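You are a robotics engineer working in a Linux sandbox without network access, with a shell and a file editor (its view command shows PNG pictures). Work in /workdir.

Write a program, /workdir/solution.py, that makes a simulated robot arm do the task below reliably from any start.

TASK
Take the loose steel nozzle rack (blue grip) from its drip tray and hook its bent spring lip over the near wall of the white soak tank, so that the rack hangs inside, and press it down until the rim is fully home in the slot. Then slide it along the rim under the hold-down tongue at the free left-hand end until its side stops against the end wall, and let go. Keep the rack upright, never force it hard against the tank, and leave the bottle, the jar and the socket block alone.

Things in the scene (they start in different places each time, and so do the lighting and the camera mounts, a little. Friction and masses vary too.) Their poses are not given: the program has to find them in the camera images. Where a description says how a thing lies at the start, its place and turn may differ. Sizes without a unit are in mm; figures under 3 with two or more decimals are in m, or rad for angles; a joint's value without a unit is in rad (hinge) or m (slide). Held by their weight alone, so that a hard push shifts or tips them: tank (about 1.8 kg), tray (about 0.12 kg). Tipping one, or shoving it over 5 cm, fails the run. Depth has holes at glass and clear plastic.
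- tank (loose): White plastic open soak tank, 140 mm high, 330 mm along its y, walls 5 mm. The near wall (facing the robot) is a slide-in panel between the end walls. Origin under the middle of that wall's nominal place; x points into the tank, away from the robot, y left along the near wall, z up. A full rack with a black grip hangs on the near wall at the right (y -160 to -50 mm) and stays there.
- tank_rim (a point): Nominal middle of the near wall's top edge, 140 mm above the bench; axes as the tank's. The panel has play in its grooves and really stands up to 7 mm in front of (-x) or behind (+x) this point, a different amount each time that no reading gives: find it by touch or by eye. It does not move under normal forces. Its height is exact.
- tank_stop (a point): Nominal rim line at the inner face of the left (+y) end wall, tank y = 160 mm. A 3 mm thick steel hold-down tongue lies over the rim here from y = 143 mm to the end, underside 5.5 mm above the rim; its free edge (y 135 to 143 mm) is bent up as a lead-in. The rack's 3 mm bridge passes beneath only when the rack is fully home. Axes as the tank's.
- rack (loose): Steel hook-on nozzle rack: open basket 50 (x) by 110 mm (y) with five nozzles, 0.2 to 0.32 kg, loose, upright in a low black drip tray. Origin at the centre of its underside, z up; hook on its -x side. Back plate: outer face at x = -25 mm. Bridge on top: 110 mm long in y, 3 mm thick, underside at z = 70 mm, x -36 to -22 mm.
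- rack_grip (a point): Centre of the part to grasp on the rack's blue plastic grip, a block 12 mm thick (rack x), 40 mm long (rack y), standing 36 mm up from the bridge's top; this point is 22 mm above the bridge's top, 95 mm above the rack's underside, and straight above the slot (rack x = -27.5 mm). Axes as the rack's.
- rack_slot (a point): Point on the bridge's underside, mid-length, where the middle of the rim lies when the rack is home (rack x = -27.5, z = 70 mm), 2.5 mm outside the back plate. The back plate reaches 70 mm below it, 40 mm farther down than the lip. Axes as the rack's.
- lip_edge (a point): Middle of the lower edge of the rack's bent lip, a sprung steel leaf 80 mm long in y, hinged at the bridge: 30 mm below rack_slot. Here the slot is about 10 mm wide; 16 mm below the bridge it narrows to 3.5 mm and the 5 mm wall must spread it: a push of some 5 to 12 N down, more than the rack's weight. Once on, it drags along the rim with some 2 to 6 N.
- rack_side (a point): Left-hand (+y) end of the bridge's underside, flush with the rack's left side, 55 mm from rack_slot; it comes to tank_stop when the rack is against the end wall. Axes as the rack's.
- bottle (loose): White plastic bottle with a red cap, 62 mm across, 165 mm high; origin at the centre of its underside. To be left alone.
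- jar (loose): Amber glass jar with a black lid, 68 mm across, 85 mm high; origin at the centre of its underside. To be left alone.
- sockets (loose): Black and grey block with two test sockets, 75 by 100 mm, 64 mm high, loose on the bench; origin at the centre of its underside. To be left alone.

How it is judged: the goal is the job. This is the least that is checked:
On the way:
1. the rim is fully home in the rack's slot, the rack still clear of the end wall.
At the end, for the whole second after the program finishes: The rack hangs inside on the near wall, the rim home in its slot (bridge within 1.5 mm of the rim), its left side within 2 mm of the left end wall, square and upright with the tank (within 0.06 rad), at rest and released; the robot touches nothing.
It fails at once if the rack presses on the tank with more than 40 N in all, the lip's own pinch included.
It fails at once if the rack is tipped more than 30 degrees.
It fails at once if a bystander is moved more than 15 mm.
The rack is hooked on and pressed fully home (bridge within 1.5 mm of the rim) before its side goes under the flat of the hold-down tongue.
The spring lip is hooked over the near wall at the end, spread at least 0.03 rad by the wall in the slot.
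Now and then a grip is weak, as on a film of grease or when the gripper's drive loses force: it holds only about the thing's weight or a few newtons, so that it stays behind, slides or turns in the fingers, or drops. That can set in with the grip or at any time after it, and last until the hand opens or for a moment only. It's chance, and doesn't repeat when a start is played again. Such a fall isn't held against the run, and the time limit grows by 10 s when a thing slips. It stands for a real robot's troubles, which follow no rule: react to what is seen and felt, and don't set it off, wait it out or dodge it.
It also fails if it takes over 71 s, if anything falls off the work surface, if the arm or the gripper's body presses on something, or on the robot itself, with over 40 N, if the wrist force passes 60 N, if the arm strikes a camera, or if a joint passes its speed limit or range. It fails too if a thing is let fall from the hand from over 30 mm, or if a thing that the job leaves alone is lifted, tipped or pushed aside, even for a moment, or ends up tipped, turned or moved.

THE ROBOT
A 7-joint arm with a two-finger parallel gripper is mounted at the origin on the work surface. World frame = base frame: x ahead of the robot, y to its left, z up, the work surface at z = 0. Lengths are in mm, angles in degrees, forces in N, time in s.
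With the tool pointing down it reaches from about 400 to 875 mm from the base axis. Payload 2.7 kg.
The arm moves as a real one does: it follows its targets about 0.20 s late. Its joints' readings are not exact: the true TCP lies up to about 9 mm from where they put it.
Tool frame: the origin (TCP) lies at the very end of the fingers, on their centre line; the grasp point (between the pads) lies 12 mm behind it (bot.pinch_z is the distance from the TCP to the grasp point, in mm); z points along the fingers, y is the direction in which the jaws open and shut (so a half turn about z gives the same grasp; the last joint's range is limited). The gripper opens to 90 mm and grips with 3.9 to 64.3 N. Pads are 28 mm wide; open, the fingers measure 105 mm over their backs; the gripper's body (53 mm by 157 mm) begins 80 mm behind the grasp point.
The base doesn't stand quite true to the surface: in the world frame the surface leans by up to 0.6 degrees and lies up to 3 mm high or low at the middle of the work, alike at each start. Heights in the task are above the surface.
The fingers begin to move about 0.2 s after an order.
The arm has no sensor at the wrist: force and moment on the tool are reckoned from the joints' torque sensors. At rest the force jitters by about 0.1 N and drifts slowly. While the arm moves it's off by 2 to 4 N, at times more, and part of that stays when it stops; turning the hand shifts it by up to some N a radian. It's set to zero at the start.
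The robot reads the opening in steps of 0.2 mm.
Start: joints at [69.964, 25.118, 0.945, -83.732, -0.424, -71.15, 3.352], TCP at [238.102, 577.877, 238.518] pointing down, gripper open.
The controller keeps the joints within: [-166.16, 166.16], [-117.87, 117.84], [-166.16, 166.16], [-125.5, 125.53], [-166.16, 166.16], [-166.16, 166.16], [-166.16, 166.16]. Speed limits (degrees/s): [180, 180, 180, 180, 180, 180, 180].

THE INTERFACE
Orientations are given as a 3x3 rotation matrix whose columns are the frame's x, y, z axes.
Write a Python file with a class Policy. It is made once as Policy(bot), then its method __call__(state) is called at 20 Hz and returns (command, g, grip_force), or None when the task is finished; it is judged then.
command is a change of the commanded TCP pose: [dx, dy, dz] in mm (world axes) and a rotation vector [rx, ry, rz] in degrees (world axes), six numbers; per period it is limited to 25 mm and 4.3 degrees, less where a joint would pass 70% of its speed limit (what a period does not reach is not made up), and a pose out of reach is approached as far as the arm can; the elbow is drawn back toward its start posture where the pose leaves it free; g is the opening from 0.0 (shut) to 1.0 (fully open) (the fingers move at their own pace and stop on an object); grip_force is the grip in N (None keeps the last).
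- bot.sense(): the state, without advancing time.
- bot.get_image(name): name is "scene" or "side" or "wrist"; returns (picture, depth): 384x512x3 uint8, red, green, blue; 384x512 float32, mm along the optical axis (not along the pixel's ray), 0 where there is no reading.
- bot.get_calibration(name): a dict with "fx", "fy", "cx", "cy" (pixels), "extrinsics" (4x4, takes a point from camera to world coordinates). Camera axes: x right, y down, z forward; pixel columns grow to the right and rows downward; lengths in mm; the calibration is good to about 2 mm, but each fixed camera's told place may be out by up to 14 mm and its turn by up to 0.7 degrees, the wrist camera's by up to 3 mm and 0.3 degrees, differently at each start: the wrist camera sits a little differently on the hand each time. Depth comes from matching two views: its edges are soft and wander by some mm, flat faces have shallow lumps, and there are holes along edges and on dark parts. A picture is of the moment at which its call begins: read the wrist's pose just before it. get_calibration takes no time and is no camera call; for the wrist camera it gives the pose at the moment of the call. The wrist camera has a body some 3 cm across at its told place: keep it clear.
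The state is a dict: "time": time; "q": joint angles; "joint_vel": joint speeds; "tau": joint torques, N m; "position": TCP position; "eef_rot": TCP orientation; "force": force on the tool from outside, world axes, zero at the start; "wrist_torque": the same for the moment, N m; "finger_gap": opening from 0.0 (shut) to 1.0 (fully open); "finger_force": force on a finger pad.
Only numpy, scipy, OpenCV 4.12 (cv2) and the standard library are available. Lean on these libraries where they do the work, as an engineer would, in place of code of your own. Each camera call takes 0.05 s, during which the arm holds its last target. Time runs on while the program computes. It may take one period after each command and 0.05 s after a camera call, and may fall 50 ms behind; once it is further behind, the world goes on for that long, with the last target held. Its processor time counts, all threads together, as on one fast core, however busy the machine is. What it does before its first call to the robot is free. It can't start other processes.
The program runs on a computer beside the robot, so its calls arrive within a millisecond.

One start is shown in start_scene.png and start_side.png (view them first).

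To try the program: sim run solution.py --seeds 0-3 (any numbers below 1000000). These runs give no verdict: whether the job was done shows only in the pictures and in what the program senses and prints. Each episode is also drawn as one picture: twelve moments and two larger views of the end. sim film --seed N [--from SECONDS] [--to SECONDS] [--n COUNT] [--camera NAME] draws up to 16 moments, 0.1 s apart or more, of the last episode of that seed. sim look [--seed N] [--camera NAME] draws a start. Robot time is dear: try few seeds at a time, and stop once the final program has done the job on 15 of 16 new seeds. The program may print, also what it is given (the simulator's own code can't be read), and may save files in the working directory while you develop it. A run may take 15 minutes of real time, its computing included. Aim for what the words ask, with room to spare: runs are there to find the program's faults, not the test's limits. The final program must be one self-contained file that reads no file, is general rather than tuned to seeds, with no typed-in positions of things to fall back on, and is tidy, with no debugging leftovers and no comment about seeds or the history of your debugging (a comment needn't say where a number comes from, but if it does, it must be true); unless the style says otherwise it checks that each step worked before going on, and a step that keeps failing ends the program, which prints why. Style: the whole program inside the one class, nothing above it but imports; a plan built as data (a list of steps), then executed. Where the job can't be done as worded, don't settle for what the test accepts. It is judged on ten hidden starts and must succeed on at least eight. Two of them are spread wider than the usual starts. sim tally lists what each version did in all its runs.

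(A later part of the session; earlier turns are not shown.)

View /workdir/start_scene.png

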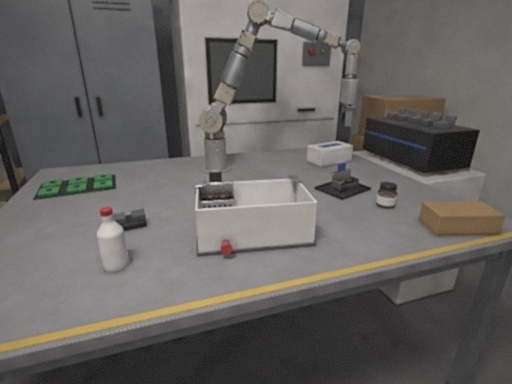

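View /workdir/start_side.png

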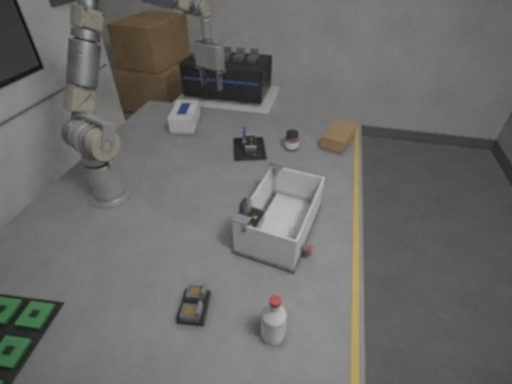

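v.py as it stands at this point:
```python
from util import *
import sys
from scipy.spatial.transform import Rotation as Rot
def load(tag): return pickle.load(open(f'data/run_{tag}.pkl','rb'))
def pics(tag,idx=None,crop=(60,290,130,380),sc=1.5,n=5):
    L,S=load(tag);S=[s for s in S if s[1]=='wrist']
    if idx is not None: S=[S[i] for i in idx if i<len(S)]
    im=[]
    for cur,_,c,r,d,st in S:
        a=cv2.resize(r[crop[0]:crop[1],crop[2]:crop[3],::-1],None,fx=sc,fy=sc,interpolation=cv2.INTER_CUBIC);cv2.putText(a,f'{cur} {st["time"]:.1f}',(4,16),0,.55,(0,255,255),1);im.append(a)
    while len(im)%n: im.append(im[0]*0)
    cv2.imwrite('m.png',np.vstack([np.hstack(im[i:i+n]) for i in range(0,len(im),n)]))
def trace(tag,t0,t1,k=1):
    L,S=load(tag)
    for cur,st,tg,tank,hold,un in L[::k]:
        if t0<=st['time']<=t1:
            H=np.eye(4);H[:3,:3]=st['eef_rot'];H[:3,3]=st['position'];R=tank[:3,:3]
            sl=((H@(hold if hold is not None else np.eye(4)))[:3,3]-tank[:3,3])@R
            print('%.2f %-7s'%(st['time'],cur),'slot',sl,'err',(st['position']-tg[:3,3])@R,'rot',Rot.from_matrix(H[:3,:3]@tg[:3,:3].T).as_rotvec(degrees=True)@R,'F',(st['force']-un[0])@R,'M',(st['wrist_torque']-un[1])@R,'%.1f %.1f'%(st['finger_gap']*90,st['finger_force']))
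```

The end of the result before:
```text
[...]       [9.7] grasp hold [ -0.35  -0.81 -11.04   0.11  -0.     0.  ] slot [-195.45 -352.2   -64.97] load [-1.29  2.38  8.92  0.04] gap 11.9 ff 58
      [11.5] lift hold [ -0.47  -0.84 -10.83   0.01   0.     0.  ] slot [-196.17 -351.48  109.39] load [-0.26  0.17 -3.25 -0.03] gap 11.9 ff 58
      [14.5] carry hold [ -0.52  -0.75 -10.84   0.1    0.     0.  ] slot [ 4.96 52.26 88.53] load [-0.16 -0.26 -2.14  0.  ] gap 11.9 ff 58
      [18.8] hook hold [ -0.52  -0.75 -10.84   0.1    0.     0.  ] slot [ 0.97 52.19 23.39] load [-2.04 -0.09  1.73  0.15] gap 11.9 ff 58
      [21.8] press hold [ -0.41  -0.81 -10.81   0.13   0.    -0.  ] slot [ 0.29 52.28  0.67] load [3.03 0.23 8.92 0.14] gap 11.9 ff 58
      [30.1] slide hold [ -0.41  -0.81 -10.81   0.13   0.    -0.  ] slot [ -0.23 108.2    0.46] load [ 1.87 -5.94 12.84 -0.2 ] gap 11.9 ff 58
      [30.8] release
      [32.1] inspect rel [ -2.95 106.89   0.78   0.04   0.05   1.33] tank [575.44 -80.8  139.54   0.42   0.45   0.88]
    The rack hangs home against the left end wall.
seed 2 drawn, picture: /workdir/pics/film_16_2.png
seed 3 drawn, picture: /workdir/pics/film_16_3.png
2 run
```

```bash
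cd /workdir; python3 -c "
from v import *
trace('495_26',16.5,29.6,4);print();trace('495_26',35.6,41,4);print();trace('576_-80',19,30.6,4)" | cut -c1-150
```

```text
16.60 hook    slot [ 1.64 52.33 26.38] err [0.06 0.31 2.37] rot [ 0.08  0.03 -0.  ] F [-0.24  0.01  0.7 ] M [-0.01  0.21 -0.02] 11.9 58.0
16.80 hook    slot [ 1.03 52.27 24.34] err [-0.45  0.25  2.33] rot [ 0.07  0.09 -0.  ] F [-1.71 -0.86  1.3 ] M [ 0.01  0.74 -0.13] 11.9 58.0
17.00 press   slot [ 0.98 52.29 22.52] err [-0.24  0.27  1.87] rot [ 0.07  0.09 -0.  ] F [-2.62 -1.47  2.06] M [-0.    1.01 -0.17] 11.9 58.0
17.20 press   slot [ 0.82 52.32 20.96] err [0.07 0.31 2.11] rot [0.08 0.08 0.  ] F [-4.12 -1.34  2.87] M [-0.01  1.33 -0.2 ] 11.9 58.0
17.40 press   slot [ 0.25 52.34 19.22] err [0.09 0.32 2.17] rot [0.08 0.1  0.01] F [-5.32 -1.28  4.01] M [ 0.02  1.58 -0.22] 11.9 58.0
17.60 press   slot [-0.46 52.27 17.62] err [-0.02  0.26  2.31] rot [0.07 0.12 0.01] F [-5.32 -1.71  3.7 ] M [ 0.04  1.7  -0.28] 11.9 58.0
17.80 press   slot [-0.53 52.33 15.31] err [0.43 0.31 1.8 ] rot [ 0.09  0.04 -0.  ] F [-3.77 -1.6   0.59] M [ 0.09  1.14 -0.31] 11.9 58.0
18.00 press   slot [-0.63 52.36 13.78] err [0.78 0.34 2.06] rot [ 0.1  -0.01  0.01] F [-3.12 -1.51  0.71] M [ 0.08  1.06 -0.31] 11.9 58.0
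18.20 press   slot [-0.7  52.39 12.21] err [1.07 0.37 2.3 ] rot [ 0.12 -0.06  0.01] F [-2.16 -1.14  2.12] M [ 0.08  0.85 -0.3 ] 11.9 58.0
18.40 press   slot [-0.79 52.39 10.56] err [1.2  0.36 2.44] rot [ 0.12 -0.1   0.  ] F [-1.42 -0.55  2.85] M [ 0.1   0.56 -0.3 ] 11.9 58.0
18.60 press   slot [-0.83 52.41  8.85] err [1.19 0.38 2.54] rot [ 0.12 -0.13  0.01] F [-0.57 -0.34  2.82] M [ 0.1   0.33 -0.33] 11.9 58.0
18.80 press   slot [-0.89 52.4   7.04] err [1.16 0.38 2.52] rot [ 0.12 -0.13  0.03] F [ 0.71 -0.22  3.36] M [ 0.09  0.08 -0.35] 11.9 58.0
19.00 press   slot [-0.94 52.42  5.25] err [1.11 0.41 2.53] rot [ 0.11 -0.14  0.05] F [1.55 0.25 3.55] M [ 0.09 -0.19 -0.32] 11.9 58.0
19.20 press   slot [-0.95 52.48  3.56] err [1.01 0.47 1.55] rot [ 0.1  -0.14  0.06] F [2.43 0.29 3.45] M [ 0.09 -0.44 -0.3 ] 11.9 58.0
19.40 press   slot [-0.98 52.49  2.57] err [0.79 0.48 1.25] rot [ 0.09 -0.13  0.08] F [ 3.87 -0.04  3.87] M [ 0.06 -0.66 -0.29] 11.9 58.0
19.60 press   slot [-0.98 52.51  1.77] err [0.53 0.5  1.16] rot [ 0.08 -0.11  0.09] F [3.86 0.83 3.9 ] M [ 0.2  -0.75 -0.28] 11.9 58.0
19.80 press   slot [-0.98 52.41  0.97] err [0.25 0.4  1.05] rot [ 0.07 -0.06  0.08] F [3.7  1.38 5.86] M [ 0.31 -0.64 -0.24] 11.9 58.0
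20.05 slide   slot [-0.29 52.39  0.9 ] err [ 0.07  0.47 -0.29] rot [ 0.07 -0.04  0.1 ] F [ 2.97  1.86 11.16] M [ 0.18 -0.43 -0.2 ] 11.9 58.0
20.25 slide   slot [-0.29 52.39  0.89] err [-0.06  0.46 -2.4 ] rot [ 0.07 -0.04  0.1 ] F [ 2.77  1.96 11.26] M [ 0.18 -0.38 -0.22] 11.9 58.0
20.45 slide   slot [-0.29 52.4   0.88] err [-0.16  0.47 -2.44] rot [ 0.07 -0.04  0.09] F [ 2.56  1.91 11.26] M [ 0.16 -0.34 -0.16] 11.9 58.0
20.65 slide   slot [-0.27 52.41  0.88] err [-0.23  0.48 -2.5 ] rot [ 0.07 -0.04  0.08] F [ 2.3   1.81 11.72] M [ 0.15 -0.28 -0.16] 11.9 58.0
20.85 slide   slot [-0.29 52.4   0.86] err [-0.3   0.47 -2.58] rot [ 0.08 -0.03  0.08] F [ 2.12  1.75 11.97] M [ 0.11 -0.22 -0.16] 11.9 58.0
21.05 slide   slot [-0.29 52.39  0.87] err [-0.39  0.47 -2.51] rot [ 0.08 -0.03  0.07] F [ 2.71  2.09 11.77] M [ 0.14 -0.39 -0.14] 11.9 58.0
21.25 slide   slot [-0.29 52.4   0.86] err [-0.49  0.48 -2.64] rot [ 0.08 -0.02  0.07] F [ 2.37  2.01 12.38] M [ 0.11 -0.31 -0.14] 11.9 58.0
21.45 slide   slot [-0.27 52.41  0.87] err [-0.54  0.48 -2.69] rot [ 0.09 -0.02  0.07] F [ 2.1   1.97 12.62] M [ 0.1  -0.24 -0.14] 11.9 58.0
21.65 slide   slot [-0.3  52.42  0.84] err [-0.69 -0.11 -2.68] rot [ 0.09 -0.01  0.07] F [ 2.86  2.05 12.4 ] M [ 0.12 -0.42 -0.14] 11.9 58.0
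21.85 slide   slot [-0.29 52.42  0.85] err [-0.83 -2.31 -2.63] rot [ 0.08 -0.01  0.03] F [ 3.32  0.71 12.08] M [-0.14 -0.48 -0.06] 11.9 58.0
22.05 slide   slot [-0.32 52.46  0.84] err [-1.07 -5.46 -2.06] rot [ 0.08 -0.   -0.1 ] F [ 5.32 -2.44  7.25] M [-0.77 -0.82  0.17] 11.9 58.0
22.25 slide   slot [-0.3  52.53  0.75] err [-1.19 -8.56 -2.  ] rot [-0.03  0.08 -0.28] F [ 2.85 -3.93 10.01] M [-1.18 -0.4   0.43] 11.9 58.0
22.45 slide   slot [-0.28 53.24  0.76] err [ -1.18 -11.03  -2.14] rot [-0.14  0.15 -0.48] F [ 1.92 -7.04  8.57] M [-1.41 -0.31  0.29] 11.9 58.0
22.65 slide   slot [-0.44 55.89  0.74] err [ -1.32 -11.58  -2.12] rot [-0.14  0.2  -0.64] F [ 0.98 -9.57  9.55] M [-1.69 -0.2  -0.26] 11.9 58.0
22.85 slide   slot [-0.44 58.68  0.73] err [ -1.32 -11.99  -2.2 ] rot [-0.13  0.22 -0.7 ] F [ 1.15 -9.39  9.04] M [-1.7  -0.25 -0.41] 11.9 58.0
23.05 slide   slot [-0.4  61.73  0.71] err [ -1.28 -12.13  -2.38] rot [-0.16  0.22 -0.65] F [ 0.81 -9.49 10.29] M [-1.66 -0.31 -0.41] 11.9 58.0
23.25 slide   slot [-0.37 65.    0.71] err [ -1.25 -12.06  -2.32] rot [-0.16  0.22 -0.63] F [ 1.08 -9.13  9.92] M [-1.64 -0.41 -0.32] 11.9 58.0
23.45 slide   slot [-0.34 68.18  0.7 ] err [ -1.22 -12.08  -2.36] rot [-0.17  0.22 -0.62] F [ 0.51 -9.65 10.19] M [-1.63 -0.43 -0.32] 11.9 58.0
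23.65 slide   slot [-0.3  71.41  0.69] err [ -1.18 -12.04  -2.32] rot [-0.17  0.22 -0.62] F [ 0.75 -9.21  9.58] M [-1.61 -0.45 -0.25] 11.9 58.0
23.85 slide   slot [-0.28 74.59  0.67] err [ -1.16 -12.06  -2.53] rot [-0.18  0.22 -0.61] F [  0.74 -10.21  11.  ] M [-1.59 -0.51 -0.28] 11.9 58.0
24.05 slide   slot [-0.24 77.84  0.66] err [ -1.16 -12.01  -2.37] rot [-0.17  0.22 -0.61] F [ 1.29 -8.73  9.98] M [-1.59 -0.57 -0.17] 11.9 58.0
24.25 slide   slot [-0.22 80.99  0.64] err [ -1.19 -12.06  -2.52] rot [-0.18  0.23 -0.62] F [ 2.09 -8.6  10.56] M [-1.62 -0.48 -0.11] 11.9 58.0
24.45 slide   slot [-0.17 84.21  0.64] err [ -1.17 -11.93  -2.4 ] rot [-0.18  0.23 -0.61] F [ 2.21 -9.22 10.07] M [-1.59 -0.44 -0.16] 11.9 58.0
24.65 slide   slot [-0.14 87.21  0.63] err [ -1.17 -11.28  -2.57] rot [-0.19  0.24 -0.61] F [ 2.26 -9.86 10.83] M [-1.58 -0.42 -0.19] 11.9 58.0
24.85 slide   slot [-0.09 89.76  0.62] err [ -1.17 -10.47  -2.47] rot [-0.19  0.24 -0.6 ] F [  1.78 -10.22  10.4 ] M [-1.57 -0.42 -0.25] 11.9 58.0
25.05 slide   slot [-0.09 91.59  0.62] err [-1.16 -9.9  -2.44] rot [-0.19  0.24 -0.59] F [  2.16 -10.31   9.71] M [-1.54 -0.37 -0.21] 11.9 58.0
25.25 slide   slot [-0.07 92.92  0.61] err [-1.15 -9.49 -2.37] rot [-0.2   0.25 -0.59] F [  2.18 -10.06   9.71] M [-1.57 -0.28 -0.18] 11.9 58.0
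25.45 slide   slot [-0.05 93.88  0.59] err [-1.15 -9.33 -2.42] rot [-0.2   0.25 -0.59] F [  1.55 -10.07   9.83] M [-1.6  -0.23 -0.17] 11.9 58.0
25.65 slide   slot [-0.04 94.73  0.59] err [-1.15 -9.29 -2.47] rot [-0.2   0.25 -0.59] F [  1.56 -10.2    9.99] M [-1.54 -0.28 -0.18] 11.9 58.0
25.85 slide   slot [-0.02 95.52  0.6 ] err [-1.15 -9.29 -2.42] rot [-0.2   0.25 -0.58] F [  1.73 -10.18   9.93] M [-1.53 -0.26 -0.17] 11.9 58.0
26.05 slide   slot [-0.03 96.32  0.58] err [-1.16 -9.29 -2.52] rot [-0.21  0.25 -0.58] F [  2.27 -10.02  10.26] M [-1.54 -0.25 -0.16] 11.9 58.0
26.25 slide   slot [-0.01 97.09  0.58] err [-1.15 -9.32 -2.46] rot [-0.21  0.25 -0.58] F [  2.12 -10.58   9.99] M [-1.51 -0.25 -0.18] 11.9 58.0
26.45 slide   slot [-0.01 97.87  0.58] err [-1.15 -9.34 -2.4 ] rot [-0.21  0.25 -0.58] F [  1.82 -10.74   9.68] M [-1.53 -0.21 -0.18] 11.9 58.0
26.65 slide   slot [ 0.02 98.65  0.58] err [-1.13 -9.36 -2.4 ] rot [-0.21  0.25 -0.57] F [  1.39 -11.69   9.79] M [-1.49 -0.19 -0.26] 11.9 58.0
26.85 slide   slot [ 0.02 99.46  0.58] err [-1.15 -9.35 -2.49] rot [-0.21  0.25 -0.55] F [  1.3  -12.03  10.37] M [-1.46 -0.24 -0.27] 11.9 58.0
27.05 slide   slot [  0.03 100.25   0.56] err [-1.15 -9.35 -2.39] rot [-0.22  0.25 -0.54] F [  1.34 -11.98   9.6 ] M [-1.43 -0.22 -0.25] 11.9 58.0
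27.25 slide   slot [  0.05 100.99   0.57] err [-1.14 -9.41 -2.43] rot [-0.22  0.26 -0.54] F [  1.13 -11.94   9.88] M [-1.46 -0.19 -0.22] 11.9 58.0
27.45 slide   slot [  0.07 101.79   0.57] err [-1.15 -9.42 -2.46] rot [-0.22  0.26 -0.54] F [  0.9  -12.13   9.93] M [-1.45 -0.22 -0.21] 11.9 58.0
27.65 slide   slot [  0.07 102.56   0.57] err [-1.15 -9.45 -2.48] rot [-0.23  0.26 -0.54] F [  0.91 -12.02  10.11] M [-1.44 -0.2  -0.18] 11.9 58.0
27.85 slide   slot [  0.09 103.29   0.55] err [-1.15 -9.51 -2.48] rot [-0.23  0.26 -0.55] F [  0.95 -11.83   9.9 ] M [-1.45 -0.2  -0.15] 11.9 58.0
28.05 slide   slot [  0.1  104.04   0.56] err [-1.15 -9.56 -2.42] rot [-0.23  0.26 -0.56] F [  1.06 -11.31   9.56] M [-1.45 -0.17 -0.1 ] 11.9 58.0
28.25 slide   slot [  0.13 104.76   0.56] err [-1.13 -9.64 -2.52] rot [-0.23  0.26 -0.56] F [  1.1  -11.34  10.09] M [-1.46 -0.17 -0.1 ] 11.9 58.0
28.45 slide   slot [  0.13 105.5    0.56] err [-1.14 -9.7  -2.46] rot [-0.24  0.27 -0.57] F [  1.29 -11.08   9.89] M [-1.45 -0.14 -0.08] 11.9 58.0
28.65 slide   slot [  0.24 106.73   0.55] err [-1.09 -9.28 -2.48] rot [-0.21  0.26 -0.59] F [  2.22 -11.37  10.47] M [-1.53 -0.2  -0.35] 11.9 58.0
28.85 slide   slot [  0.36 107.39   0.54] err [-1.   -9.42 -2.61] rot [-0.21  0.24 -0.6 ] F [  2.39 -11.27  10.54] M [-1.54 -0.18 -0.44] 11.9 58.0
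29.05 release slot [ -0.98 108.73  12.86] err [-1.04 -9.24 -2.4 ] rot [-0.22  0.26 -0.59] F [  2.52 -10.92   9.81] M [-1.5  -0.28 -0.36] 11.9 58.0
29.25 release slot [ -0.95 109.35  12.86] err [-1.01 -8.62 -2.4 ] rot [-0.22  0.26 -0.61] F [  2.22 -11.51  10.58] M [-1.5  -0.21 -0.36] 11.9 58.0
29.45 release slot [ -1.68 114.59  12.47] err [-1.74 -3.38 -2.78] rot [-0.11  0.27 -0.15] F [ 0.83 -3.58  2.61] M [ 0.17 -0.02 -0.28] 30.7 0.0

35.65 slide   slot [ -0.39 101.26   0.86] err [0.58 0.41 0.81] rot [ 0.09 -0.02  0.02] F [-2.91 -0.72  8.92] M [-0.08  0.84  0.07] 11.9 58.0
35.90 slide   slot [ -0.39 101.25   0.86] err [ 0.93  0.41 -2.19] rot [ 0.09 -0.04  0.03] F [-2.72 -0.96 10.35] M [-0.13  0.83  0.08] 11.9 58.0
36.10 slide   slot [ -0.39 101.25   0.85] err [ 1.22  0.4  -2.  ] rot [ 0.08 -0.05  0.03] F [-1.94 -0.92  9.31] M [-0.15  0.69  0.07] 11.9 58.0
36.30 slide   slot [ -0.4  101.24   0.87] err [ 1.21  0.4  -1.79] rot [ 0.08 -0.05  0.03] F [-1.49 -0.99  8.37] M [-0.12  0.56  0.09] 11.9 58.0
36.50 slide   slot [ -0.4  101.25   0.87] err [ 1.21  0.41 -1.69] rot [ 0.07 -0.05  0.03] F [-1.24 -0.87  7.94] M [-0.12  0.52  0.07] 11.9 58.0
36.70 slide   slot [ -0.4  101.23   0.87] err [ 1.21  0.39 -1.64] rot [ 0.07 -0.06  0.03] F [-1.12 -0.93  7.78] M [-0.08  0.46  0.07] 11.9 58.0
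36.90 slide   slot [ -0.42 101.25   0.86] err [ 1.19  0.4  -1.59] rot [ 0.07 -0.05  0.03] F [-1.09 -0.83  7.37] M [-0.08  0.44  0.06] 11.9 58.0
37.10 slide   slot [ -0.4  101.25   0.88] err [ 1.21  0.41 -1.53] rot [ 0.07 -0.06  0.04] F [-0.95 -0.8   7.22] M [-0.06  0.4   0.09] 11.9 58.0
37.30 slide   slot [ -0.43 101.25   0.85] err [ 1.21  0.11 -1.51] rot [ 0.07 -0.06  0.04] F [-0.83 -0.71  7.02] M [-0.06  0.4   0.08] 11.9 58.0
37.50 slide   slot [ -0.44 101.24   0.85] err [ 1.2  -0.94 -1.41] rot [ 0.06 -0.06  0.04] F [-0.25 -1.53  6.39] M [-0.22  0.25  0.09] 11.9 58.0
37.70 slide   slot [ -0.47 101.26   0.88] err [ 1.17 -1.73 -1.17] rot [ 0.05 -0.07  0.03] F [ 1.07 -3.15  5.29] M [-0.53 -0.05  0.15] 11.9 58.0
37.90 slide   slot [ -0.49 101.27   0.87] err [ 1.1  -2.51 -0.98] rot [ 0.03 -0.08 -0.05] F [ 2.56 -5.31  4.48] M [-0.98 -0.4   0.29] 11.9 58.0
38.10 slide   slot [ -0.61 101.62   0.88] err [ 0.81 -2.96 -0.76] rot [ 0.04 -0.08 -0.12] F [ 3.63 -5.42  3.29] M [-0.93 -0.63  0.24] 11.9 58.0
38.30 slide   slot [ -0.79 101.99   0.88] err [ 0.4  -3.39 -0.73] rot [ 0.04 -0.08 -0.15] F [ 3.69 -5.43  3.11] M [-0.92 -0.63  0.2 ] 11.9 58.0
38.50 slide   slot [ -0.95 102.33   0.88] err [-0.01 -3.85 -0.77] rot [ 0.04 -0.08 -0.18] F [ 3.54 -5.66  3.42] M [-0.95 -0.67  0.15] 11.9 58.0
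38.70 slide   slot [ -1.03 102.49   0.83] err [-0.28 -4.49 -2.04] rot [ 0.02 -0.08 -0.21] F [ 2.95 -7.69  9.53] M [-1.41 -0.56  0.2 ] 11.9 58.0
38.90 slide   slot [ -1.07 103.12   0.86] err [-0.44 -4.66 -1.28] rot [ 0.02 -0.07 -0.25] F [ 1.36 -6.66  7.49] M [-1.32 -0.26  0.14] 11.9 58.0
39.10 slide   slot [ -1.03 103.63   0.85] err [-0.41 -4.94 -1.58] rot [ 0.01 -0.04 -0.29] F [ 0.88 -6.54  6.83] M [-1.3  -0.11  0.11] 11.9 58.0
39.30 slide   slot [ -1.02 104.23   0.84] err [-0.39 -5.14 -1.53] rot [ 0.   -0.03 -0.33] F [ 0.43 -7.26  7.03] M [-1.33 -0.08 -0.02] 11.9 58.0
39.50 slide   slot [ -0.99 104.87   0.86] err [-0.35 -5.3  -1.49] rot [-0.   -0.03 -0.36] F [ 0.62 -7.8   6.69] M [-1.33 -0.04 -0.12] 11.9 58.0
39.70 slide   slot [ -0.98 105.49   0.84] err [-0.35 -5.48 -1.57] rot [-0.01 -0.02 -0.4 ] F [ 0.44 -8.11  7.3 ] M [-1.34 -0.07 -0.17] 11.9 58.0
39.90 slide   slot [ -0.96 106.08   0.84] err [-0.33 -5.69 -1.44] rot [-0.01 -0.02 -0.43] F [ 0.03 -7.68  6.6 ] M [-1.34 -0.03 -0.19] 11.9 58.0
40.10 slide   slot [ -0.94 106.76   0.84] err [-0.3  -5.81 -1.52] rot [-0.01 -0.02 -0.44] F [-0.33 -8.11  6.91] M [-1.36 -0.   -0.27] 11.9 58.0
40.30 slide   slot [ -0.93 107.47   0.84] err [-0.29 -5.89 -1.55] rot [-0.01 -0.02 -0.44] F [ 0.14 -8.2   7.05] M [-1.32 -0.01 -0.24] 11.9 58.0
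40.50 slide   slot [ -0.94 108.2    0.83] err [-0.31 -5.56 -1.14] rot [-0.02 -0.01 -0.44] F [-0.3  -8.07  6.78] M [-1.29  0.03 -0.2 ] 11.9 58.0
40.70 release slot [ -2.22 109.28  13.3 ] err [-0.29 -5.14 -0.81] rot [-0.02 -0.01 -0.45] F [-1.35 -8.47  9.44] M [-1.41  0.17 -0.18] 11.9 58.0
40.90 release slot [ -2.55 109.88  12.85] err [-0.62 -4.53 -1.26] rot [-0.02  0.02 -0.41] F [-1.02 -0.72 -1.21] M [-0.02  0.02 -0.03] 14.4 0.0

19.00 press   slot [ 0.99 52.15 21.49] err [-0.1   0.17  2.19] rot [-0.11  0.09 -0.01] F [-2.2  -1.17  3.35] M [-0.02  0.94  0.14] 11.9 58.0
19.20 press   slot [ 0.69 52.13 19.8 ] err [0.05 0.15 2.25] rot [-0.11  0.1  -0.01] F [-3.67 -1.34  5.09] M [-0.01  1.29  0.15] 11.9 58.0
19.40 press   slot [-0.14 52.06 18.24] err [-0.18  0.08  2.13] rot [-0.11  0.15 -0.01] F [-5.36 -1.6   8.35] M [-0.03  1.61  0.14] 11.9 58.0
19.60 press   slot [-0.04 52.27 16.18] err [0.38 0.29 1.76] rot [-0.1   0.06  0.  ] F [-3.28 -2.28  2.33] M [-0.18  0.93  0.18] 11.9 58.0
19.80 press   slot [-0.06 52.29 14.62] err [0.7  0.31 2.  ] rot [-0.1   0.01 -0.  ] F [-2.51 -1.88  2.73] M [-0.16  0.86  0.19] 11.9 58.0
20.00 press   slot [-0.11 52.35 13.04] err [0.94 0.37 2.22] rot [-0.1  -0.04 -0.  ] F [-1.51 -0.73  3.85] M [-0.14  0.68  0.2 ] 11.9 58.0
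20.20 press   slot [-0.15 52.36 11.37] err [1.11 0.38 2.35] rot [-0.1  -0.08 -0.  ] F [-1.29 -1.37  3.86] M [-0.16  0.55  0.16] 11.9 58.0
20.40 press   slot [-0.16 52.37  9.69] err [1.2  0.39 2.47] rot [-0.1  -0.11  0.  ] F [-1.13 -0.9   3.79] M [-0.1   0.34  0.11] 11.9 58.0
20.60 press   slot [-0.2  52.39  7.94] err [1.17 0.41 2.52] rot [-0.1  -0.12  0.01] F [ 0.37 -1.03  3.64] M [-0.07  0.05  0.12] 11.9 58.0
20.80 press   slot [-0.2  52.42  6.15] err [1.16 0.44 2.52] rot [-0.1  -0.12  0.01] F [ 1.04 -1.04  4.07] M [-0.07 -0.15  0.12] 11.9 58.0
21.00 press   slot [-0.21 52.4   4.36] err [1.09 0.42 1.99] rot [-0.1  -0.12  0.01] F [ 2.67 -0.84  4.24] M [-0.06 -0.43  0.13] 11.9 58.0
21.20 press   slot [-0.24 52.39  3.  ] err [0.87 0.41 1.32] rot [-0.1  -0.11  0.01] F [ 3.48 -0.89  4.84] M [-0.08 -0.64  0.15] 11.9 58.0
21.40 press   slot [-0.24 52.38  2.12] err [0.61 0.4  1.14] rot [-0.1  -0.09  0.01] F [ 4.14 -1.49  5.36] M [-0.09 -0.8   0.14] 11.9 58.0
21.60 press   slot [-0.24 52.38  1.3 ] err [0.29 0.4  1.03] rot [-0.1  -0.05  0.01] F [ 4.22 -1.4   5.38] M [-0.11 -0.84  0.14] 11.9 58.0
21.90 slide   slot [ 0.3  52.25  0.59] err [ 0.    0.33 -0.52] rot [-0.1  -0.03 -0.  ] F [ 3.35 -1.07 11.92] M [ 0.19 -0.55  0.16] 11.9 58.0
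22.10 slide   slot [ 0.3  52.26  0.59] err [-0.23  0.34 -2.44] rot [-0.1  -0.04 -0.  ] F [ 3.81 -1.17 11.22] M [ 0.19 -0.69  0.17] 11.9 58.0
22.30 slide   slot [ 0.28 52.26  0.61] err [-0.53  0.34 -2.25] rot [-0.1  -0.04 -0.01] F [ 4.46 -1.3  10.36] M [ 0.17 -0.82  0.16] 11.9 58.0
22.50 slide   slot [ 0.27 52.27  0.6 ] err [-0.9   0.35 -2.1 ] rot [-0.1  -0.04 -0.01] F [ 5.1  -1.43  9.51] M [ 0.12 -0.96  0.15] 11.9 58.0
22.70 slide   slot [ 0.26 52.25  0.59] err [-1.22  0.33 -1.97] rot [-0.1  -0.04 -0.01] F [ 5.52 -1.53  8.82] M [ 0.11 -1.07  0.16] 11.9 58.0
22.90 slide   slot [ 0.27 52.28  0.61] err [-1.21  0.36 -1.82] rot [-0.1  -0.05 -0.01] F [ 6.08 -1.64  8.16] M [ 0.08 -1.2   0.17] 11.9 58.0
23.10 slide   slot [ 0.24 52.27  0.6 ] err [-1.24  0.35 -1.65] rot [-0.1  -0.05 -0.01] F [ 6.69 -1.75  7.35] M [ 0.06 -1.34  0.16] 11.9 58.0
23.30 slide   slot [ 0.27 52.24  0.6 ] err [-1.21  0.33 -1.89] rot [-0.1  -0.04 -0.01] F [ 5.54 -1.24 10.32] M [ 0.16 -1.01  0.16] 11.9 58.0
23.50 slide   slot [ 0.28 52.25  0.59] err [-1.28 -0.26 -2.3 ] rot [-0.11 -0.04 -0.  ] F [ 4.9  -1.29 10.42] M [ 0.2  -0.88  0.15] 11.9 58.0
23.70 slide   slot [ 0.28 52.25  0.61] err [-1.29 -2.47 -1.91] rot [-0.13 -0.04  0.01] F [ 5.86 -3.08  8.32] M [-0.17 -1.11  0.13] 11.9 58.0
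23.90 slide   slot [ 0.12 52.52  0.63] err [-1.44 -5.38 -1.6 ] rot [-0.18 -0.03 -0.04] F [ 4.34 -6.71  7.44] M [-0.9  -0.77  0.16] 11.9 58.0
24.10 slide   slot [-0.03 54.04  0.65] err [-1.59 -7.06 -1.82] rot [-0.21  0.   -0.2 ] F [ 2.17 -8.14  8.4 ] M [-1.22 -0.26  0.07] 11.9 57.9
24.30 slide   slot [-0.06 56.64  0.67] err [-1.61 -7.66 -2.02] rot [-0.21  0.04 -0.3 ] F [ 0.26 -7.71  9.6 ] M [-1.27  0.   -0.12] 11.9 57.9
24.50 slide   slot [-0.08 59.63  0.64] err [-1.61 -7.87 -2.1 ] rot [-0.22  0.09 -0.32] F [ 0.13 -8.08  9.92] M [-1.26  0.07 -0.08] 11.9 57.9
24.70 slide   slot [-0.08 62.67  0.63] err [-1.59 -8.04 -2.24] rot [-0.22  0.13 -0.33] F [-0.9  -8.22 10.68] M [-1.24  0.26 -0.05] 11.9 57.9
24.90 slide   slot [-0.1  65.71  0.61] err [-1.53 -8.19 -2.25] rot [-0.22  0.17 -0.34] F [-2.05 -7.98 10.63] M [-1.19  0.37 -0.03] 11.9 57.9
25.10 slide   slot [-0.05 68.78  0.58] err [-1.32 -8.32 -2.45] rot [-0.22  0.2  -0.35] F [-2.86 -7.   11.42] M [-1.14  0.54 -0.03] 11.9 57.9
25.30 slide   slot [ 0.01 71.85  0.57] err [-1.06 -8.44 -2.5 ] rot [-0.23  0.22 -0.36] F [-2.79 -7.16 11.56] M [-1.12  0.59  0.02] 11.9 57.9
25.50 slide   slot [ 0.07 74.95  0.56] err [-0.73 -8.55 -2.61] rot [-0.23  0.24 -0.37] F [-3.38 -7.64 11.86] M [-1.12  0.73  0.02] 11.9 57.9
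25.70 slide   slot [ 0.08 78.03  0.5 ] err [-0.42 -8.67 -2.9 ] rot [-0.24  0.26 -0.38] F [-3.24 -8.98 14.12] M [-1.24  0.71  0.04] 11.9 57.9
25.90 slide   slot [ 0.14 80.92  0.45] err [-0.06 -8.98 -3.53] rot [-0.24  0.26 -0.42] F [-3.53 -9.7  16.31] M [-1.37  0.84 -0.01] 11.9 58.0
26.10 slide   slot [ 0.14 84.    0.45] err [ 0.23 -9.1  -3.37] rot [-0.25  0.29 -0.43] F [-2.94 -9.09 15.25] M [-1.31  0.73 -0.02] 11.9 58.0
26.30 slide   slot [-0.15 87.17  0.48] err [ 0.02 -9.01 -2.93] rot [-0.25  0.29 -0.44] F [-0.66 -9.07 13.05] M [-1.4  -0.05 -0.01] 11.9 58.0
26.50 slide   slot [-0.2  90.13  0.45] err [-0.04 -8.4  -3.14] rot [-0.26  0.29 -0.44] F [ 0.05 -9.   13.97] M [-1.45 -0.18  0.02] 11.9 58.0
26.70 slide   slot [-0.19 92.6   0.46] err [-0.07 -7.65 -3.09] rot [-0.26  0.29 -0.44] F [ 0.29 -9.44 13.91] M [-1.47 -0.2   0.01] 11.9 58.0
26.90 slide   slot [-0.19 94.51  0.43] err [-0.08 -7.   -3.17] rot [-0.26  0.3  -0.43] F [  0.12 -10.31  14.32] M [-1.53 -0.12 -0.  ] 11.9 58.0
27.10 slide   slot [-0.16 96.01  0.43] err [-0.05 -6.42 -3.27] rot [-0.26  0.3  -0.42] F [  0.1  -10.16  14.6 ] M [-1.51 -0.08 -0.02] 11.9 58.0
27.30 slide   slot [-0.15 97.15  0.42] err [-0.04 -6.08 -3.24] rot [-0.27  0.3  -0.4 ] F [ -0.39 -10.84  14.44] M [-1.54 -0.01 -0.05] 11.9 58.0
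27.50 slide   slot [-0.13 98.14  0.43] err [-0.02 -5.89 -3.21] rot [-0.27  0.3  -0.38] F [ -0.92 -10.74  14.28] M [-1.52  0.06 -0.1 ] 11.9 58.0
27.70 slide   slot [-0.13 99.1   0.4 ] err [-0.02 -5.73 -3.19] rot [-0.27  0.3  -0.36] F [ -0.84 -11.39  14.07] M [-1.53  0.05 -0.11] 11.9 58.0
27.90 slide   slot [ -0.12 100.03   0.41] err [-0.01 -5.6  -3.24] rot [-0.27  0.3  -0.35] F [ -1.02 -11.89  14.43] M [-1.6   0.08 -0.13] 11.9 58.0
28.10 slide   slot [ -0.14 100.64   0.41] err [-0.03 -5.79 -3.08] rot [-0.29  0.3  -0.36] F [ -0.56 -11.29  13.13] M [-1.42 -0.06 -0.15] 11.9 58.0
28.30 slide   slot [ -0.18 101.15   0.46] err [-0.06 -6.07 -2.95] rot [-0.3   0.3  -0.37] F [ -0.53 -11.86  13.13] M [-1.57 -0.09 -0.13] 11.9 58.0
28.50 slide   slot [ -0.2  101.9    0.44] err [-0.08 -6.12 -2.91] rot [-0.31  0.3  -0.36] F [ -0.22 -11.49  12.95] M [-1.54 -0.11 -0.15] 11.9 58.0
28.70 slide   slot [ -0.21 102.68   0.45] err [-0.11 -6.14 -2.87] rot [-0.32  0.3  -0.36] F [  0.15 -11.05  12.74] M [-1.5  -0.18 -0.13] 11.9 58.0
28.90 slide   slot [ -0.21 103.46   0.46] err [-0.12 -6.16 -2.83] rot [-0.33  0.3  -0.35] F [  0.49 -10.93  12.47] M [-1.49 -0.21 -0.14] 11.9 58.0
29.10 slide   slot [ -0.21 104.24   0.47] err [-0.16 -6.18 -2.82] rot [-0.33  0.29 -0.35] F [  0.49 -10.93  12.61] M [-1.49 -0.22 -0.13] 11.9 58.0
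29.30 slide   slot [ -0.24 105.     0.46] err [-0.22 -6.22 -2.82] rot [-0.34  0.3  -0.35] F [  0.05 -10.64  12.58] M [-1.49 -0.21 -0.16] 11.9 58.0
29.50 slide   slot [ -0.23 105.77   0.47] err [-0.26 -6.25 -2.86] rot [-0.34  0.29 -0.35] F [  0.63 -10.49  12.65] M [-1.47 -0.25 -0.14] 11.9 58.0
29.70 slide   slot [ -0.24 106.55   0.46] err [-0.34 -6.27 -2.88] rot [-0.35  0.29 -0.34] F [  1.18 -10.35  12.94] M [-1.48 -0.27 -0.13] 11.9 58.0
29.90 slide   slot [ -0.25 107.31   0.47] err [-0.41 -6.3  -2.95] rot [-0.35  0.29 -0.34] F [  1.1  -10.22  13.33] M [-1.51 -0.3  -0.14] 11.9 58.0
30.10 slide   slot [ -0.23 107.99   0.47] err [-0.52 -6.42 -2.88] rot [-0.36  0.29 -0.36] F [  2.08 -10.55  12.85] M [-1.55 -0.48 -0.18] 11.9 58.0
30.30 release slot [  0.25 109.64  11.27] err [-0.51 -5.67 -2.88] rot [-0.36  0.29 -0.37] F [  2.24 -10.55  12.79] M [-1.54 -0.54 -0.24] 11.9 58.0
30.50 release slot [ -1.02 112.64  10.25] err [-1.77 -2.67 -3.9 ] rot [-0.21  0.43 -0.24] F [ 1.03 -2.36  0.75] M [-0.1  -0.12  0.07] 25.0 0.0
```

```bash
cd /workdir; python3 -c "
from v import *
for tag,a,b in (('495_26',18.8,23.2),('495_26',35.0,41.6),('576_-80',21,24.6)):
  L,S=load(tag)
  for cur,st,tg,tank,hold,un in L[::3]:
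    if a<st['time']<b: print('%.2f'%st['time'],'err',st['position']-tg[:3,3],'F',st['force'],'%.1f'%np.linalg.norm(st['force']),'tau',st['tau'],'q',st['q'][[0,1,3,5]])
  print()
"
```

```text
18.85 err [1.23 0.16 2.52] F [0.72 0.6  2.15] 2.3 tau [-5.33 -9.89  5.    4.   -1.6   1.25  0.07] q [  13.31   18.42 -105.55  -56.13]
19.00 err [1.19 0.16 2.53] F [1.15 0.9  2.23] 2.7 tau [-5.7  -9.77  4.87  3.56 -1.43  1.02  0.1 ] q [  13.31   18.51 -105.64  -55.96]
19.15 err [1.13 0.21 1.72] F [1.82 0.77 2.19] 3.0 tau [-5.96 -9.97  4.88  3.32 -1.21  0.77  0.1 ] q [  13.31   18.59 -105.72  -55.79]
19.30 err [0.99 0.27 1.34] F [2.8  0.69 2.53] 3.8 tau [-6.44 -9.73  4.97  2.71 -0.93  0.51  0.12] q [  13.31   18.66 -105.78  -55.67]
19.45 err [0.82 0.33 1.23] F [3.8 0.3 2.4] 4.5 tau [-7.01 -9.77  5.11  2.28 -0.67  0.33  0.12] q [  13.31   18.7  -105.81  -55.6 ]
19.60 err [0.62 0.38 1.15] F [3.54 1.02 2.56] 4.5 tau [-6.37 -9.55  4.85  2.15 -0.41  0.22  0.14] q [  13.29   18.75 -105.84  -55.55]
19.75 err [0.4  0.36 1.03] F [3.88 1.   2.44] 4.7 tau [-6.39 -9.67  4.7   2.01 -0.12  0.19  0.15] q [  13.26   18.81 -105.86  -55.5 ]
19.90 err [0.25 0.37 1.31] F [3.27 1.98 6.82] 7.8 tau [-6.96 -7.77  4.45  1.61  0.09  0.53  0.18] q [  13.25   18.84 -105.86  -55.49]
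20.10 err [ 0.11  0.45 -1.04] F [2.81 2.25 9.86] 10.5 tau [-7.12 -7.39  4.46  1.98  0.04  0.81  0.17] q [  13.24   18.85 -105.85  -55.5 ]
20.25 err [ 0.01  0.48 -2.4 ] F [2.75 2.29 9.93] 10.6 tau [ -7.18 -12.14   4.42   4.25  -0.05  -0.35   0.19] q [  13.23   18.85 -105.86  -55.5 ]
20.40 err [-0.05  0.49 -2.43] F [ 2.55  2.31 10.13] 10.7 tau [ -7.22 -14.81   4.43   6.02  -0.15  -1.56   0.23] q [  13.22   18.85 -105.86  -55.5 ]
20.55 err [-0.12  0.52 -2.45] F [ 2.41  2.2  10.2 ] 10.7 tau [ -7.22 -15.18   4.41   6.69  -0.2   -2.03   0.23] q [  13.21   18.85 -105.85  -55.5 ]
20.70 err [-0.17  0.51 -2.5 ] F [ 2.31  2.27 10.35] 10.8 tau [ -7.25 -15.19   4.41   7.    -0.21  -2.21   0.25] q [  13.2    18.85 -105.86  -55.5 ]
20.85 err [-0.22  0.54 -2.57] F [ 2.07  2.2  10.65] 11.1 tau [ -7.27 -15.16   4.46   7.2   -0.22  -2.26   0.25] q [  13.19   18.85 -105.86  -55.5 ]
21.00 err [-0.28  0.56 -2.46] F [ 2.81  2.33 10.23] 10.9 tau [ -7.27 -15.22   4.4    7.39  -0.29  -2.23   0.24] q [  13.18   18.85 -105.85  -55.51]
21.15 err [-0.36  0.58 -2.55] F [ 2.53  2.34 10.66] 11.2 tau [ -7.32 -14.92   4.36   7.49  -0.33  -2.24   0.25] q [  13.17   18.85 -105.85  -55.51]
21.30 err [-0.42  0.57 -2.64] F [ 2.31  2.5  10.87] 11.4 tau [ -7.38 -14.86   4.31   7.72  -0.34  -2.3    0.27] q [  13.16   18.85 -105.85  -55.51]
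21.45 err [-0.45  0.59 -2.68] F [ 2.09  2.42 11.31] 11.8 tau [ -7.4  -14.82   4.33   7.92  -0.37  -2.36   0.26] q [  13.16   18.85 -105.85  -55.51]
21.60 err [-0.63  0.33 -2.63] F [ 2.93  2.49 11.05] 11.7 tau [ -7.38 -14.63   4.31   8.07  -0.35  -2.34   0.26] q [  13.15   18.85 -105.85  -55.52]
21.75 err [-0.96 -0.83 -2.69] F [ 2.83  2.02 11.15] 11.7 tau [ -6.73 -13.87   4.55   8.54  -0.41  -2.36   0.27] q [  13.14   18.85 -105.85  -55.52]
21.90 err [-1.48 -2.83 -2.62] F [ 3.23  0.36 10.53] 11.0 tau [ -3.92 -12.38   5.29   9.64  -0.48  -2.49   0.39] q [  13.14   18.85 -105.85  -55.52]
22.05 err [-2.13 -5.14 -2.08] F [ 4.35 -2.5   5.88] 7.7 tau [ 0.79 -9.68  6.36 10.64 -0.6  -2.41  0.59] q [  13.14   18.85 -105.85  -55.53]
22.20 err [-2.72 -7.43 -1.48] F [ 2.9  -3.13  5.72] 7.1 tau [ 6.27 -8.17  6.58 11.67 -0.15 -2.08  0.83] q [  13.14   18.88 -105.81  -55.6 ]
22.35 err [-3.14 -9.67 -2.56] F [ 0.22 -5.76  9.63] 11.2 tau [ 8.71 -7.09  7.95 12.    0.45 -1.1   0.92] q [  13.17   18.96 -105.71  -55.74]
22.50 err [ -3.41 -10.86  -2.01] F [-0.15 -6.78  6.73] 9.6 tau [ 9.48 -8.14 10.16 13.21  0.3  -1.11  0.6 ] q [  13.3    19.02 -105.63  -55.8 ]
22.65 err [ -3.57 -11.08  -2.17] F [-1.27 -8.66  8.19] 12.0 tau [10.8  -7.64  9.98 13.44  0.11 -0.81  0.14] q [  13.46   19.08 -105.54  -55.87]
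22.80 err [ -3.66 -11.51  -2.38] F [-1.15 -8.91  8.48] 12.3 tau [11.25 -7.46 10.55 13.36  0.   -0.81  0.  ] q [  13.62   19.14 -105.44  -55.91]
22.95 err [ -3.62 -11.43  -2.24] F [-0.52 -8.19  8.03] 11.5 tau [11.05 -7.62 10.25 13.11  0.15 -0.97  0.02] q [  13.81   19.21 -105.34  -55.94]
23.10 err [ -3.64 -11.62  -2.43] F [-1.41 -8.46  8.9 ] 12.4 tau [10.94 -7.22 10.34 13.23  0.22 -0.86  0.02] q [  14.01   19.28 -105.24  -55.98]

35.10 err [0.05 0.42 0.02] F [-1.59 -2.67  3.36] 4.6 tau [  7.38 -13.03  -6.64   5.84   0.97   1.43  -0.35] q [  18.13   20.84 -102.88  -56.6 ]
35.30 err [0.24 0.37 0.54] F [-1.66 -2.63  3.27] 4.5 tau [  7.74 -12.44  -7.08   5.84   1.03   1.57  -0.31] q [  18.13   20.84 -102.88  -56.6 ]
35.45 err [0.42 0.33 1.06] F [-1.6  -2.76  3.3 ] 4.6 tau [  8.44 -11.35  -7.49   4.99   1.04   2.01  -0.24] q [  18.13   20.84 -102.88  -56.6 ]
35.60 err [0.6  0.28 1.56] F [-1.6  -1.81  7.39] 7.8 tau [  6.72 -10.05  -6.31   4.19   1.1    2.45  -0.19] q [  18.19   20.84 -102.9   -56.57]
35.80 err [ 0.82  0.24 -0.71] F [-1.95 -1.89  9.95] 10.3 tau [  6.83 -10.77  -6.16   3.54   1.15   2.61  -0.18] q [  18.22   20.83 -102.91  -56.55]
35.95 err [ 1.06  0.19 -2.16] F [-1.34 -2.15  9.21] 9.5 tau [  7.05 -16.5   -6.04   4.9    1.11   1.59  -0.09] q [  18.24   20.83 -102.91  -56.54]
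36.10 err [ 1.27  0.13 -2.  ] F [-0.83 -2.21  8.48] 8.8 tau [  7.12 -20.31  -6.     5.85   1.07   0.44  -0.01] q [  18.25   20.83 -102.91  -56.54]
36.25 err [ 1.25  0.13 -1.85] F [-0.45 -2.28  7.79] 8.1 tau [  7.18 -21.08  -5.92   5.71   1.08   0.16   0.01] q [  18.26   20.83 -102.91  -56.54]
36.40 err [ 1.26  0.14 -1.74] F [-0.37 -2.33  7.25] 7.6 tau [  7.22 -20.91  -5.93   5.55   1.1    0.2    0.05] q [  18.27   20.83 -102.91  -56.54]
36.55 err [ 1.24  0.14 -1.7 ] F [-0.16 -2.39  7.05] 7.4 tau [  7.28 -20.63  -5.91   5.42   1.12   0.26   0.02] q [  18.28   20.84 -102.91  -56.54]
36.70 err [ 1.25  0.12 -1.65] F [-0.04 -2.39  6.94] 7.3 tau [  7.27 -20.44  -5.94   5.35   1.14   0.31   0.04] q [  18.28   20.84 -102.91  -56.53]
36.85 err [ 1.25  0.14 -1.59] F [ 0.05 -2.27  6.64] 7.0 tau [  7.23 -20.31  -5.95   5.32   1.16   0.37   0.01] q [  18.29   20.84 -102.91  -56.54]
37.00 err [ 1.26  0.14 -1.56] F [ 0.15 -2.19  6.48] 6.8 tau [  7.28 -20.15  -6.     5.27   1.18   0.38   0.  ] q [  18.29   20.84 -102.91  -56.53]
37.15 err [ 1.25  0.14 -1.52] F [ 0.23 -2.23  6.19] 6.6 tau [  7.25 -20.02  -6.01   5.24   1.2    0.4    0.  ] q [  18.3    20.84 -102.91  -56.53]
37.30 err [ 1.19 -0.15 -1.52] F [ 0.29 -2.23  6.18] 6.6 tau [  7.2  -19.81  -6.05   5.19   1.19   0.46  -0.03] q [  18.3    20.84 -102.91  -56.53]
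37.45 err [ 1.01 -0.94 -1.45] F [ 0.57 -2.69  5.8 ] 6.4 tau [  7.54 -19.21  -5.76   5.49   1.18   0.47   0.06] q [  18.31   20.84 -102.91  -56.53]
37.60 err [ 0.86 -1.56 -1.31] F [ 1.1  -4.06  4.96] 6.5 tau [  8.31 -17.82  -5.05   6.05   1.19   0.39   0.33] q [  18.33   20.84 -102.91  -56.53]
37.75 err [ 0.7  -2.12 -1.13] F [ 1.85 -5.36  4.08] 7.0 tau [  9.06 -16.44  -4.42   6.63   1.2    0.39   0.41] q [  18.36   20.84 -102.91  -56.53]
37.90 err [ 0.51 -2.69 -1.  ] F [ 2.55 -7.46  3.59] 8.7 tau [ 10.16 -15.91  -3.26   7.49   1.24   0.09   0.53] q [  18.38   20.84 -102.91  -56.53]
38.05 err [ 0.23 -2.97 -0.84] F [ 3.35 -7.39  2.63] 8.5 tau [ 10.33 -14.73  -2.92   8.33   1.19   0.07   0.52] q [  18.41   20.84 -102.91  -56.52]
38.20 err [-0.13 -3.23 -0.73] F [ 3.58 -7.66  2.07] 8.7 tau [ 10.47 -13.07  -2.5    9.34   1.16   0.11   0.47] q [  18.44   20.84 -102.91  -56.52]
38.35 err [-0.49 -3.47 -0.73] F [ 3.61 -7.77  2.34] 8.9 tau [ 10.59 -11.19  -2.12  10.28   1.15   0.09   0.45] q [  18.47   20.84 -102.91  -56.52]
38.50 err [-0.87 -3.75 -0.79] F [ 3.42 -8.01  2.51] 9.1 tau [10.75 -9.46 -1.72 11.47  1.08  0.    0.42] q [  18.5    20.84 -102.91  -56.52]
38.65 err [-1.2  -4.14 -1.99] F [ 2.4  -9.42  8.63] 13.0 tau [11.33 -8.72 -1.5  12.7   1.06 -0.18  0.44] q [  18.53   20.85 -102.9   -56.53]
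38.80 err [-1.36 -4.35 -1.16] F [ 2.34 -7.89  3.27] 8.9 tau [10.47 -9.48 -1.46 14.1   1.02 -0.87  0.42] q [  18.56   20.85 -102.89  -56.53]
38.95 err [-1.49 -4.52 -1.72] F [ 0.72 -8.59  7.44] 11.4 tau [10.74 -9.57 -1.21 13.6   0.98 -0.66  0.41] q [  18.6    20.89 -102.84  -56.57]
39.10 err [-1.5  -4.72 -1.6 ] F [ 0.65 -8.3   5.95] 10.2 tau [ 10.66 -10.12  -1.04  14.14   0.91  -0.66   0.34] q [  18.63   20.92 -102.8   -56.6 ]
39.25 err [-1.52 -4.86 -1.5 ] F [ 0.34 -8.56  6.18] 10.6 tau [ 10.8  -10.09  -0.75  14.22   0.86  -0.62   0.26] q [  18.68   20.94 -102.76  -56.63]
39.40 err [-1.54 -5.01 -1.62] F [ 0.02 -9.32  6.54] 11.4 tau [11.33 -9.89 -0.13 14.3   0.87 -0.56  0.15] q [  18.72   20.97 -102.72  -56.64]
39.55 err [-1.56 -5.15 -1.47] F [ 0.25 -9.49  5.71] 11.1 tau [ 11.48 -10.3    0.14  14.64   0.81  -0.51   0.12] q [  18.76   20.99 -102.69  -56.66]
39.70 err [-1.57 -5.26 -1.59] F [-0.12 -9.74  6.41] 11.7 tau [11.66 -9.97  0.48 14.5   0.8  -0.48  0.06] q [  18.8    21.02 -102.65  -56.67]
39.85 err [-1.58 -5.4  -1.51] F [-0.38 -9.34  5.72] 11.0 tau [ 11.39 -10.31   0.43  14.85   0.72  -0.42   0.05] q [  18.84   21.04 -102.62  -56.69]
40.00 err [-1.59 -5.51 -1.52] F [-0.78 -9.66  6.18] 11.5 tau [ 11.55 -10.1    0.77  14.87   0.7   -0.36   0.  ] q [  18.89   21.06 -102.58  -56.7 ]
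40.15 err [-1.6  -5.64 -1.54] F [-0.64 -9.83  6.05] 11.6 tau [ 11.7  -10.22   1.1   14.89   0.67  -0.36  -0.04] q [  18.93   21.09 -102.55  -56.72]
40.30 err [-1.61 -5.67 -1.57] F [-0.43 -9.75  6.16] 11.5 tau [ 11.72 -10.09   1.36  14.74   0.71  -0.41  -0.02] q [  18.98   21.11 -102.51  -56.73]
40.45 err [-1.57 -5.51 -1.33] F [-0.38 -9.59  5.89] 11.3 tau [ 11.54 -10.34   1.41  14.89   0.66  -0.38   0.01] q [  19.04   21.14 -102.47  -56.75]
40.60 err [-1.47 -5.05 -0.81] F [-1.26 -9.5   6.98] 11.9 tau [11.31 -9.83  1.32 14.79  0.63 -0.23  0.05] q [  19.08   21.16 -102.44  -56.76]
40.75 err [-1.42 -4.92 -0.83] F [-2.03 -9.93  9.01] 13.6 tau [11.43 -8.89  1.24 14.48  0.64  0.08  0.04] q [  19.1    21.17 -102.43  -56.76]
40.90 err [-1.62 -4.27 -1.28] F [ 0.04 -2.15 -2.05] 3.0 tau [  6.2  -13.85   1.07  14.45   0.68   0.12   0.12] q [  19.14   21.21 -102.44  -56.74]
41.05 err [-1.62 -3.23 -2.03] F [ 0.71 -1.61 -2.42] 3.0 tau [  6.88 -14.87   5.25  16.56   0.49  -0.74   0.25] q [  19.25   21.32 -102.39  -56.74]
41.20 err [ 0.13 -1.66 -0.95] F [ 0.36 -2.13 -1.59] 2.7 tau [  7.71 -13.86   6.06  15.79   0.34  -1.52   0.17] q [  19.26   21.33 -102.19  -56.74]
41.35 err [ -0.02  -0.12 -13.44] F [ 0.83 -1.78 -1.92] 2.7 tau [  7.43 -18.06   5.64  16.38   0.17  -1.37   0.21] q [  19.27   21.34 -102.1   -56.89]
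41.50 err [ -1.16   0.21 -37.38] F [ 0.68 -1.65 -3.09] 3.6 tau [  6.96 -46.35   5.55  18.51  -0.49  -1.58   0.23] q [  19.26   21.27 -101.67  -57.83]

21.10 err [0.98 0.45 1.52] F [ 1.39 -1.79  1.28] 2.6 tau [  6.99 -14.39  -6.59   4.25   1.37   0.87  -0.28] q [  0.65  24.49 -97.08 -58.76]
21.25 err [0.81 0.43 1.25] F [ 1.82 -2.03  1.79] 3.3 tau [  7.07 -13.9   -6.5    3.74   1.42   0.74  -0.29] q [  0.67  24.55 -97.11 -58.68]
21.40 err [0.6  0.41 1.14] F [ 2.65 -2.27  2.1 ] 4.1 tau [  7.12 -13.77  -6.5    3.25   1.5    0.52  -0.27] q [  0.7   24.61 -97.13 -58.63]
21.55 err [0.37 0.42 1.05] F [ 2.88 -2.19  2.12] 4.2 tau [  7.15 -13.72  -6.5    3.08   1.49   0.44  -0.26] q [  0.72  24.66 -97.14 -58.58]
21.70 err [0.13 0.38 1.07] F [ 2.67 -2.15  5.13] 6.2 tau [  7.15 -12.52  -6.4    3.     1.51   0.55  -0.25] q [  0.74  24.71 -97.14 -58.56]
21.95 err [-0.08  0.33 -1.27] F [ 2.   -1.98  8.57] 9.0 tau [  7.02 -11.14  -6.35   3.58   1.49   0.7   -0.25] q [  0.76  24.73 -97.14 -58.55]
22.10 err [-0.26  0.35 -2.44] F [ 2.36 -2.01  7.96] 8.5 tau [  7.01 -14.89  -6.42   6.1    1.47  -0.46  -0.23] q [  0.77  24.73 -97.14 -58.55]
22.25 err [-0.48  0.35 -2.29] F [ 2.85 -2.01  7.25] 8.1 tau [  7.05 -16.27  -6.46   8.03   1.49  -1.55  -0.23] q [  0.79  24.73 -97.14 -58.55]
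22.40 err [-0.75  0.31 -2.18] F [ 3.22 -2.14  6.65] 7.7 tau [  7.07 -15.41  -6.5    8.94   1.48  -1.93  -0.22] q [  0.8   24.73 -97.14 -58.55]
22.55 err [-1.02  0.3  -2.04] F [ 3.79 -2.28  6.09] 7.5 tau [  7.11 -14.05  -6.51   9.76   1.46  -2.02  -0.26] q [  0.81  24.73 -97.13 -58.54]
22.70 err [-1.24  0.3  -1.96] F [ 4.06 -2.28  5.55] 7.2 tau [  7.15 -12.52  -6.5   10.54   1.49  -2.08  -0.25] q [  0.82  24.73 -97.14 -58.54]
22.85 err [-1.25  0.28 -1.83] F [ 4.52 -2.28  5.08] 7.2 tau [  7.18 -11.47  -6.58  11.04   1.48  -2.1   -0.22] q [  0.83  24.73 -97.14 -58.54]
23.00 err [-1.26  0.3  -1.73] F [ 4.94 -2.46  4.43] 7.1 tau [  7.16 -10.94  -6.61  11.15   1.5   -2.03  -0.24] q [  0.84  24.73 -97.14 -58.54]
23.15 err [-1.26  0.29 -1.59] F [ 5.44 -2.45  3.76] 7.1 tau [  7.17 -10.52  -6.67  11.08   1.51  -1.95  -0.25] q [  0.85  24.73 -97.14 -58.53]
23.30 err [-1.24  0.29 -1.88] F [ 4.08 -2.    7.05] 8.4 tau [  6.95 -11.23  -6.65  10.19   1.52  -1.87  -0.26] q [  0.87  24.74 -97.12 -58.54]
23.45 err [-1.29 -0.01 -2.33] F [ 3.22 -1.88  7.45] 8.3 tau [  6.97 -11.72  -6.57  11.1    1.57  -2.06  -0.25] q [  0.88  24.75 -97.12 -58.55]
23.60 err [-1.26 -1.19 -2.16] F [ 3.78 -2.64  6.43] 7.9 tau [  7.44 -12.29  -6.33  11.51   1.59  -2.35  -0.16] q [  0.9   24.75 -97.12 -58.54]
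23.75 err [-1.18 -3.29 -1.74] F [ 4.95 -4.72  4.04] 7.9 tau [  8.72 -12.39  -5.28  11.17   1.6   -2.31   0.17] q [  0.95  24.75 -97.12 -58.54]
23.90 err [-1.23 -5.43 -1.63] F [ 3.08 -7.49  4.14] 9.1 tau [ 10.59 -12.15  -3.58  10.22   1.61  -1.94   0.45] q [  1.05  24.75 -97.12 -58.55]
24.05 err [-1.29 -6.84 -1.85] F [ 0.68 -8.96  5.33] 10.4 tau [ 11.51 -13.03  -2.45   9.22   1.61  -1.85   0.38] q [  1.2   24.75 -97.13 -58.56]
24.20 err [-1.31 -7.46 -1.9 ] F [-0.3  -9.2   5.96] 11.0 tau [ 11.9  -14.55  -2.07   9.23   1.46  -1.34   0.18] q [  1.4   24.75 -97.13 -58.6 ]
24.35 err [-1.31 -7.77 -2.12] F [-0.95 -8.42  6.57] 10.7 tau [ 11.48 -15.82  -2.06   8.83   1.29  -1.14   0.12] q [  1.61  24.75 -97.13 -58.63]
24.50 err [-1.3  -7.92 -2.15] F [-1.05 -9.05  6.64] 11.3 tau [ 11.8  -17.36  -1.51   8.38   1.33  -1.1    0.21] q [  1.83  24.75 -97.13 -58.66]
```

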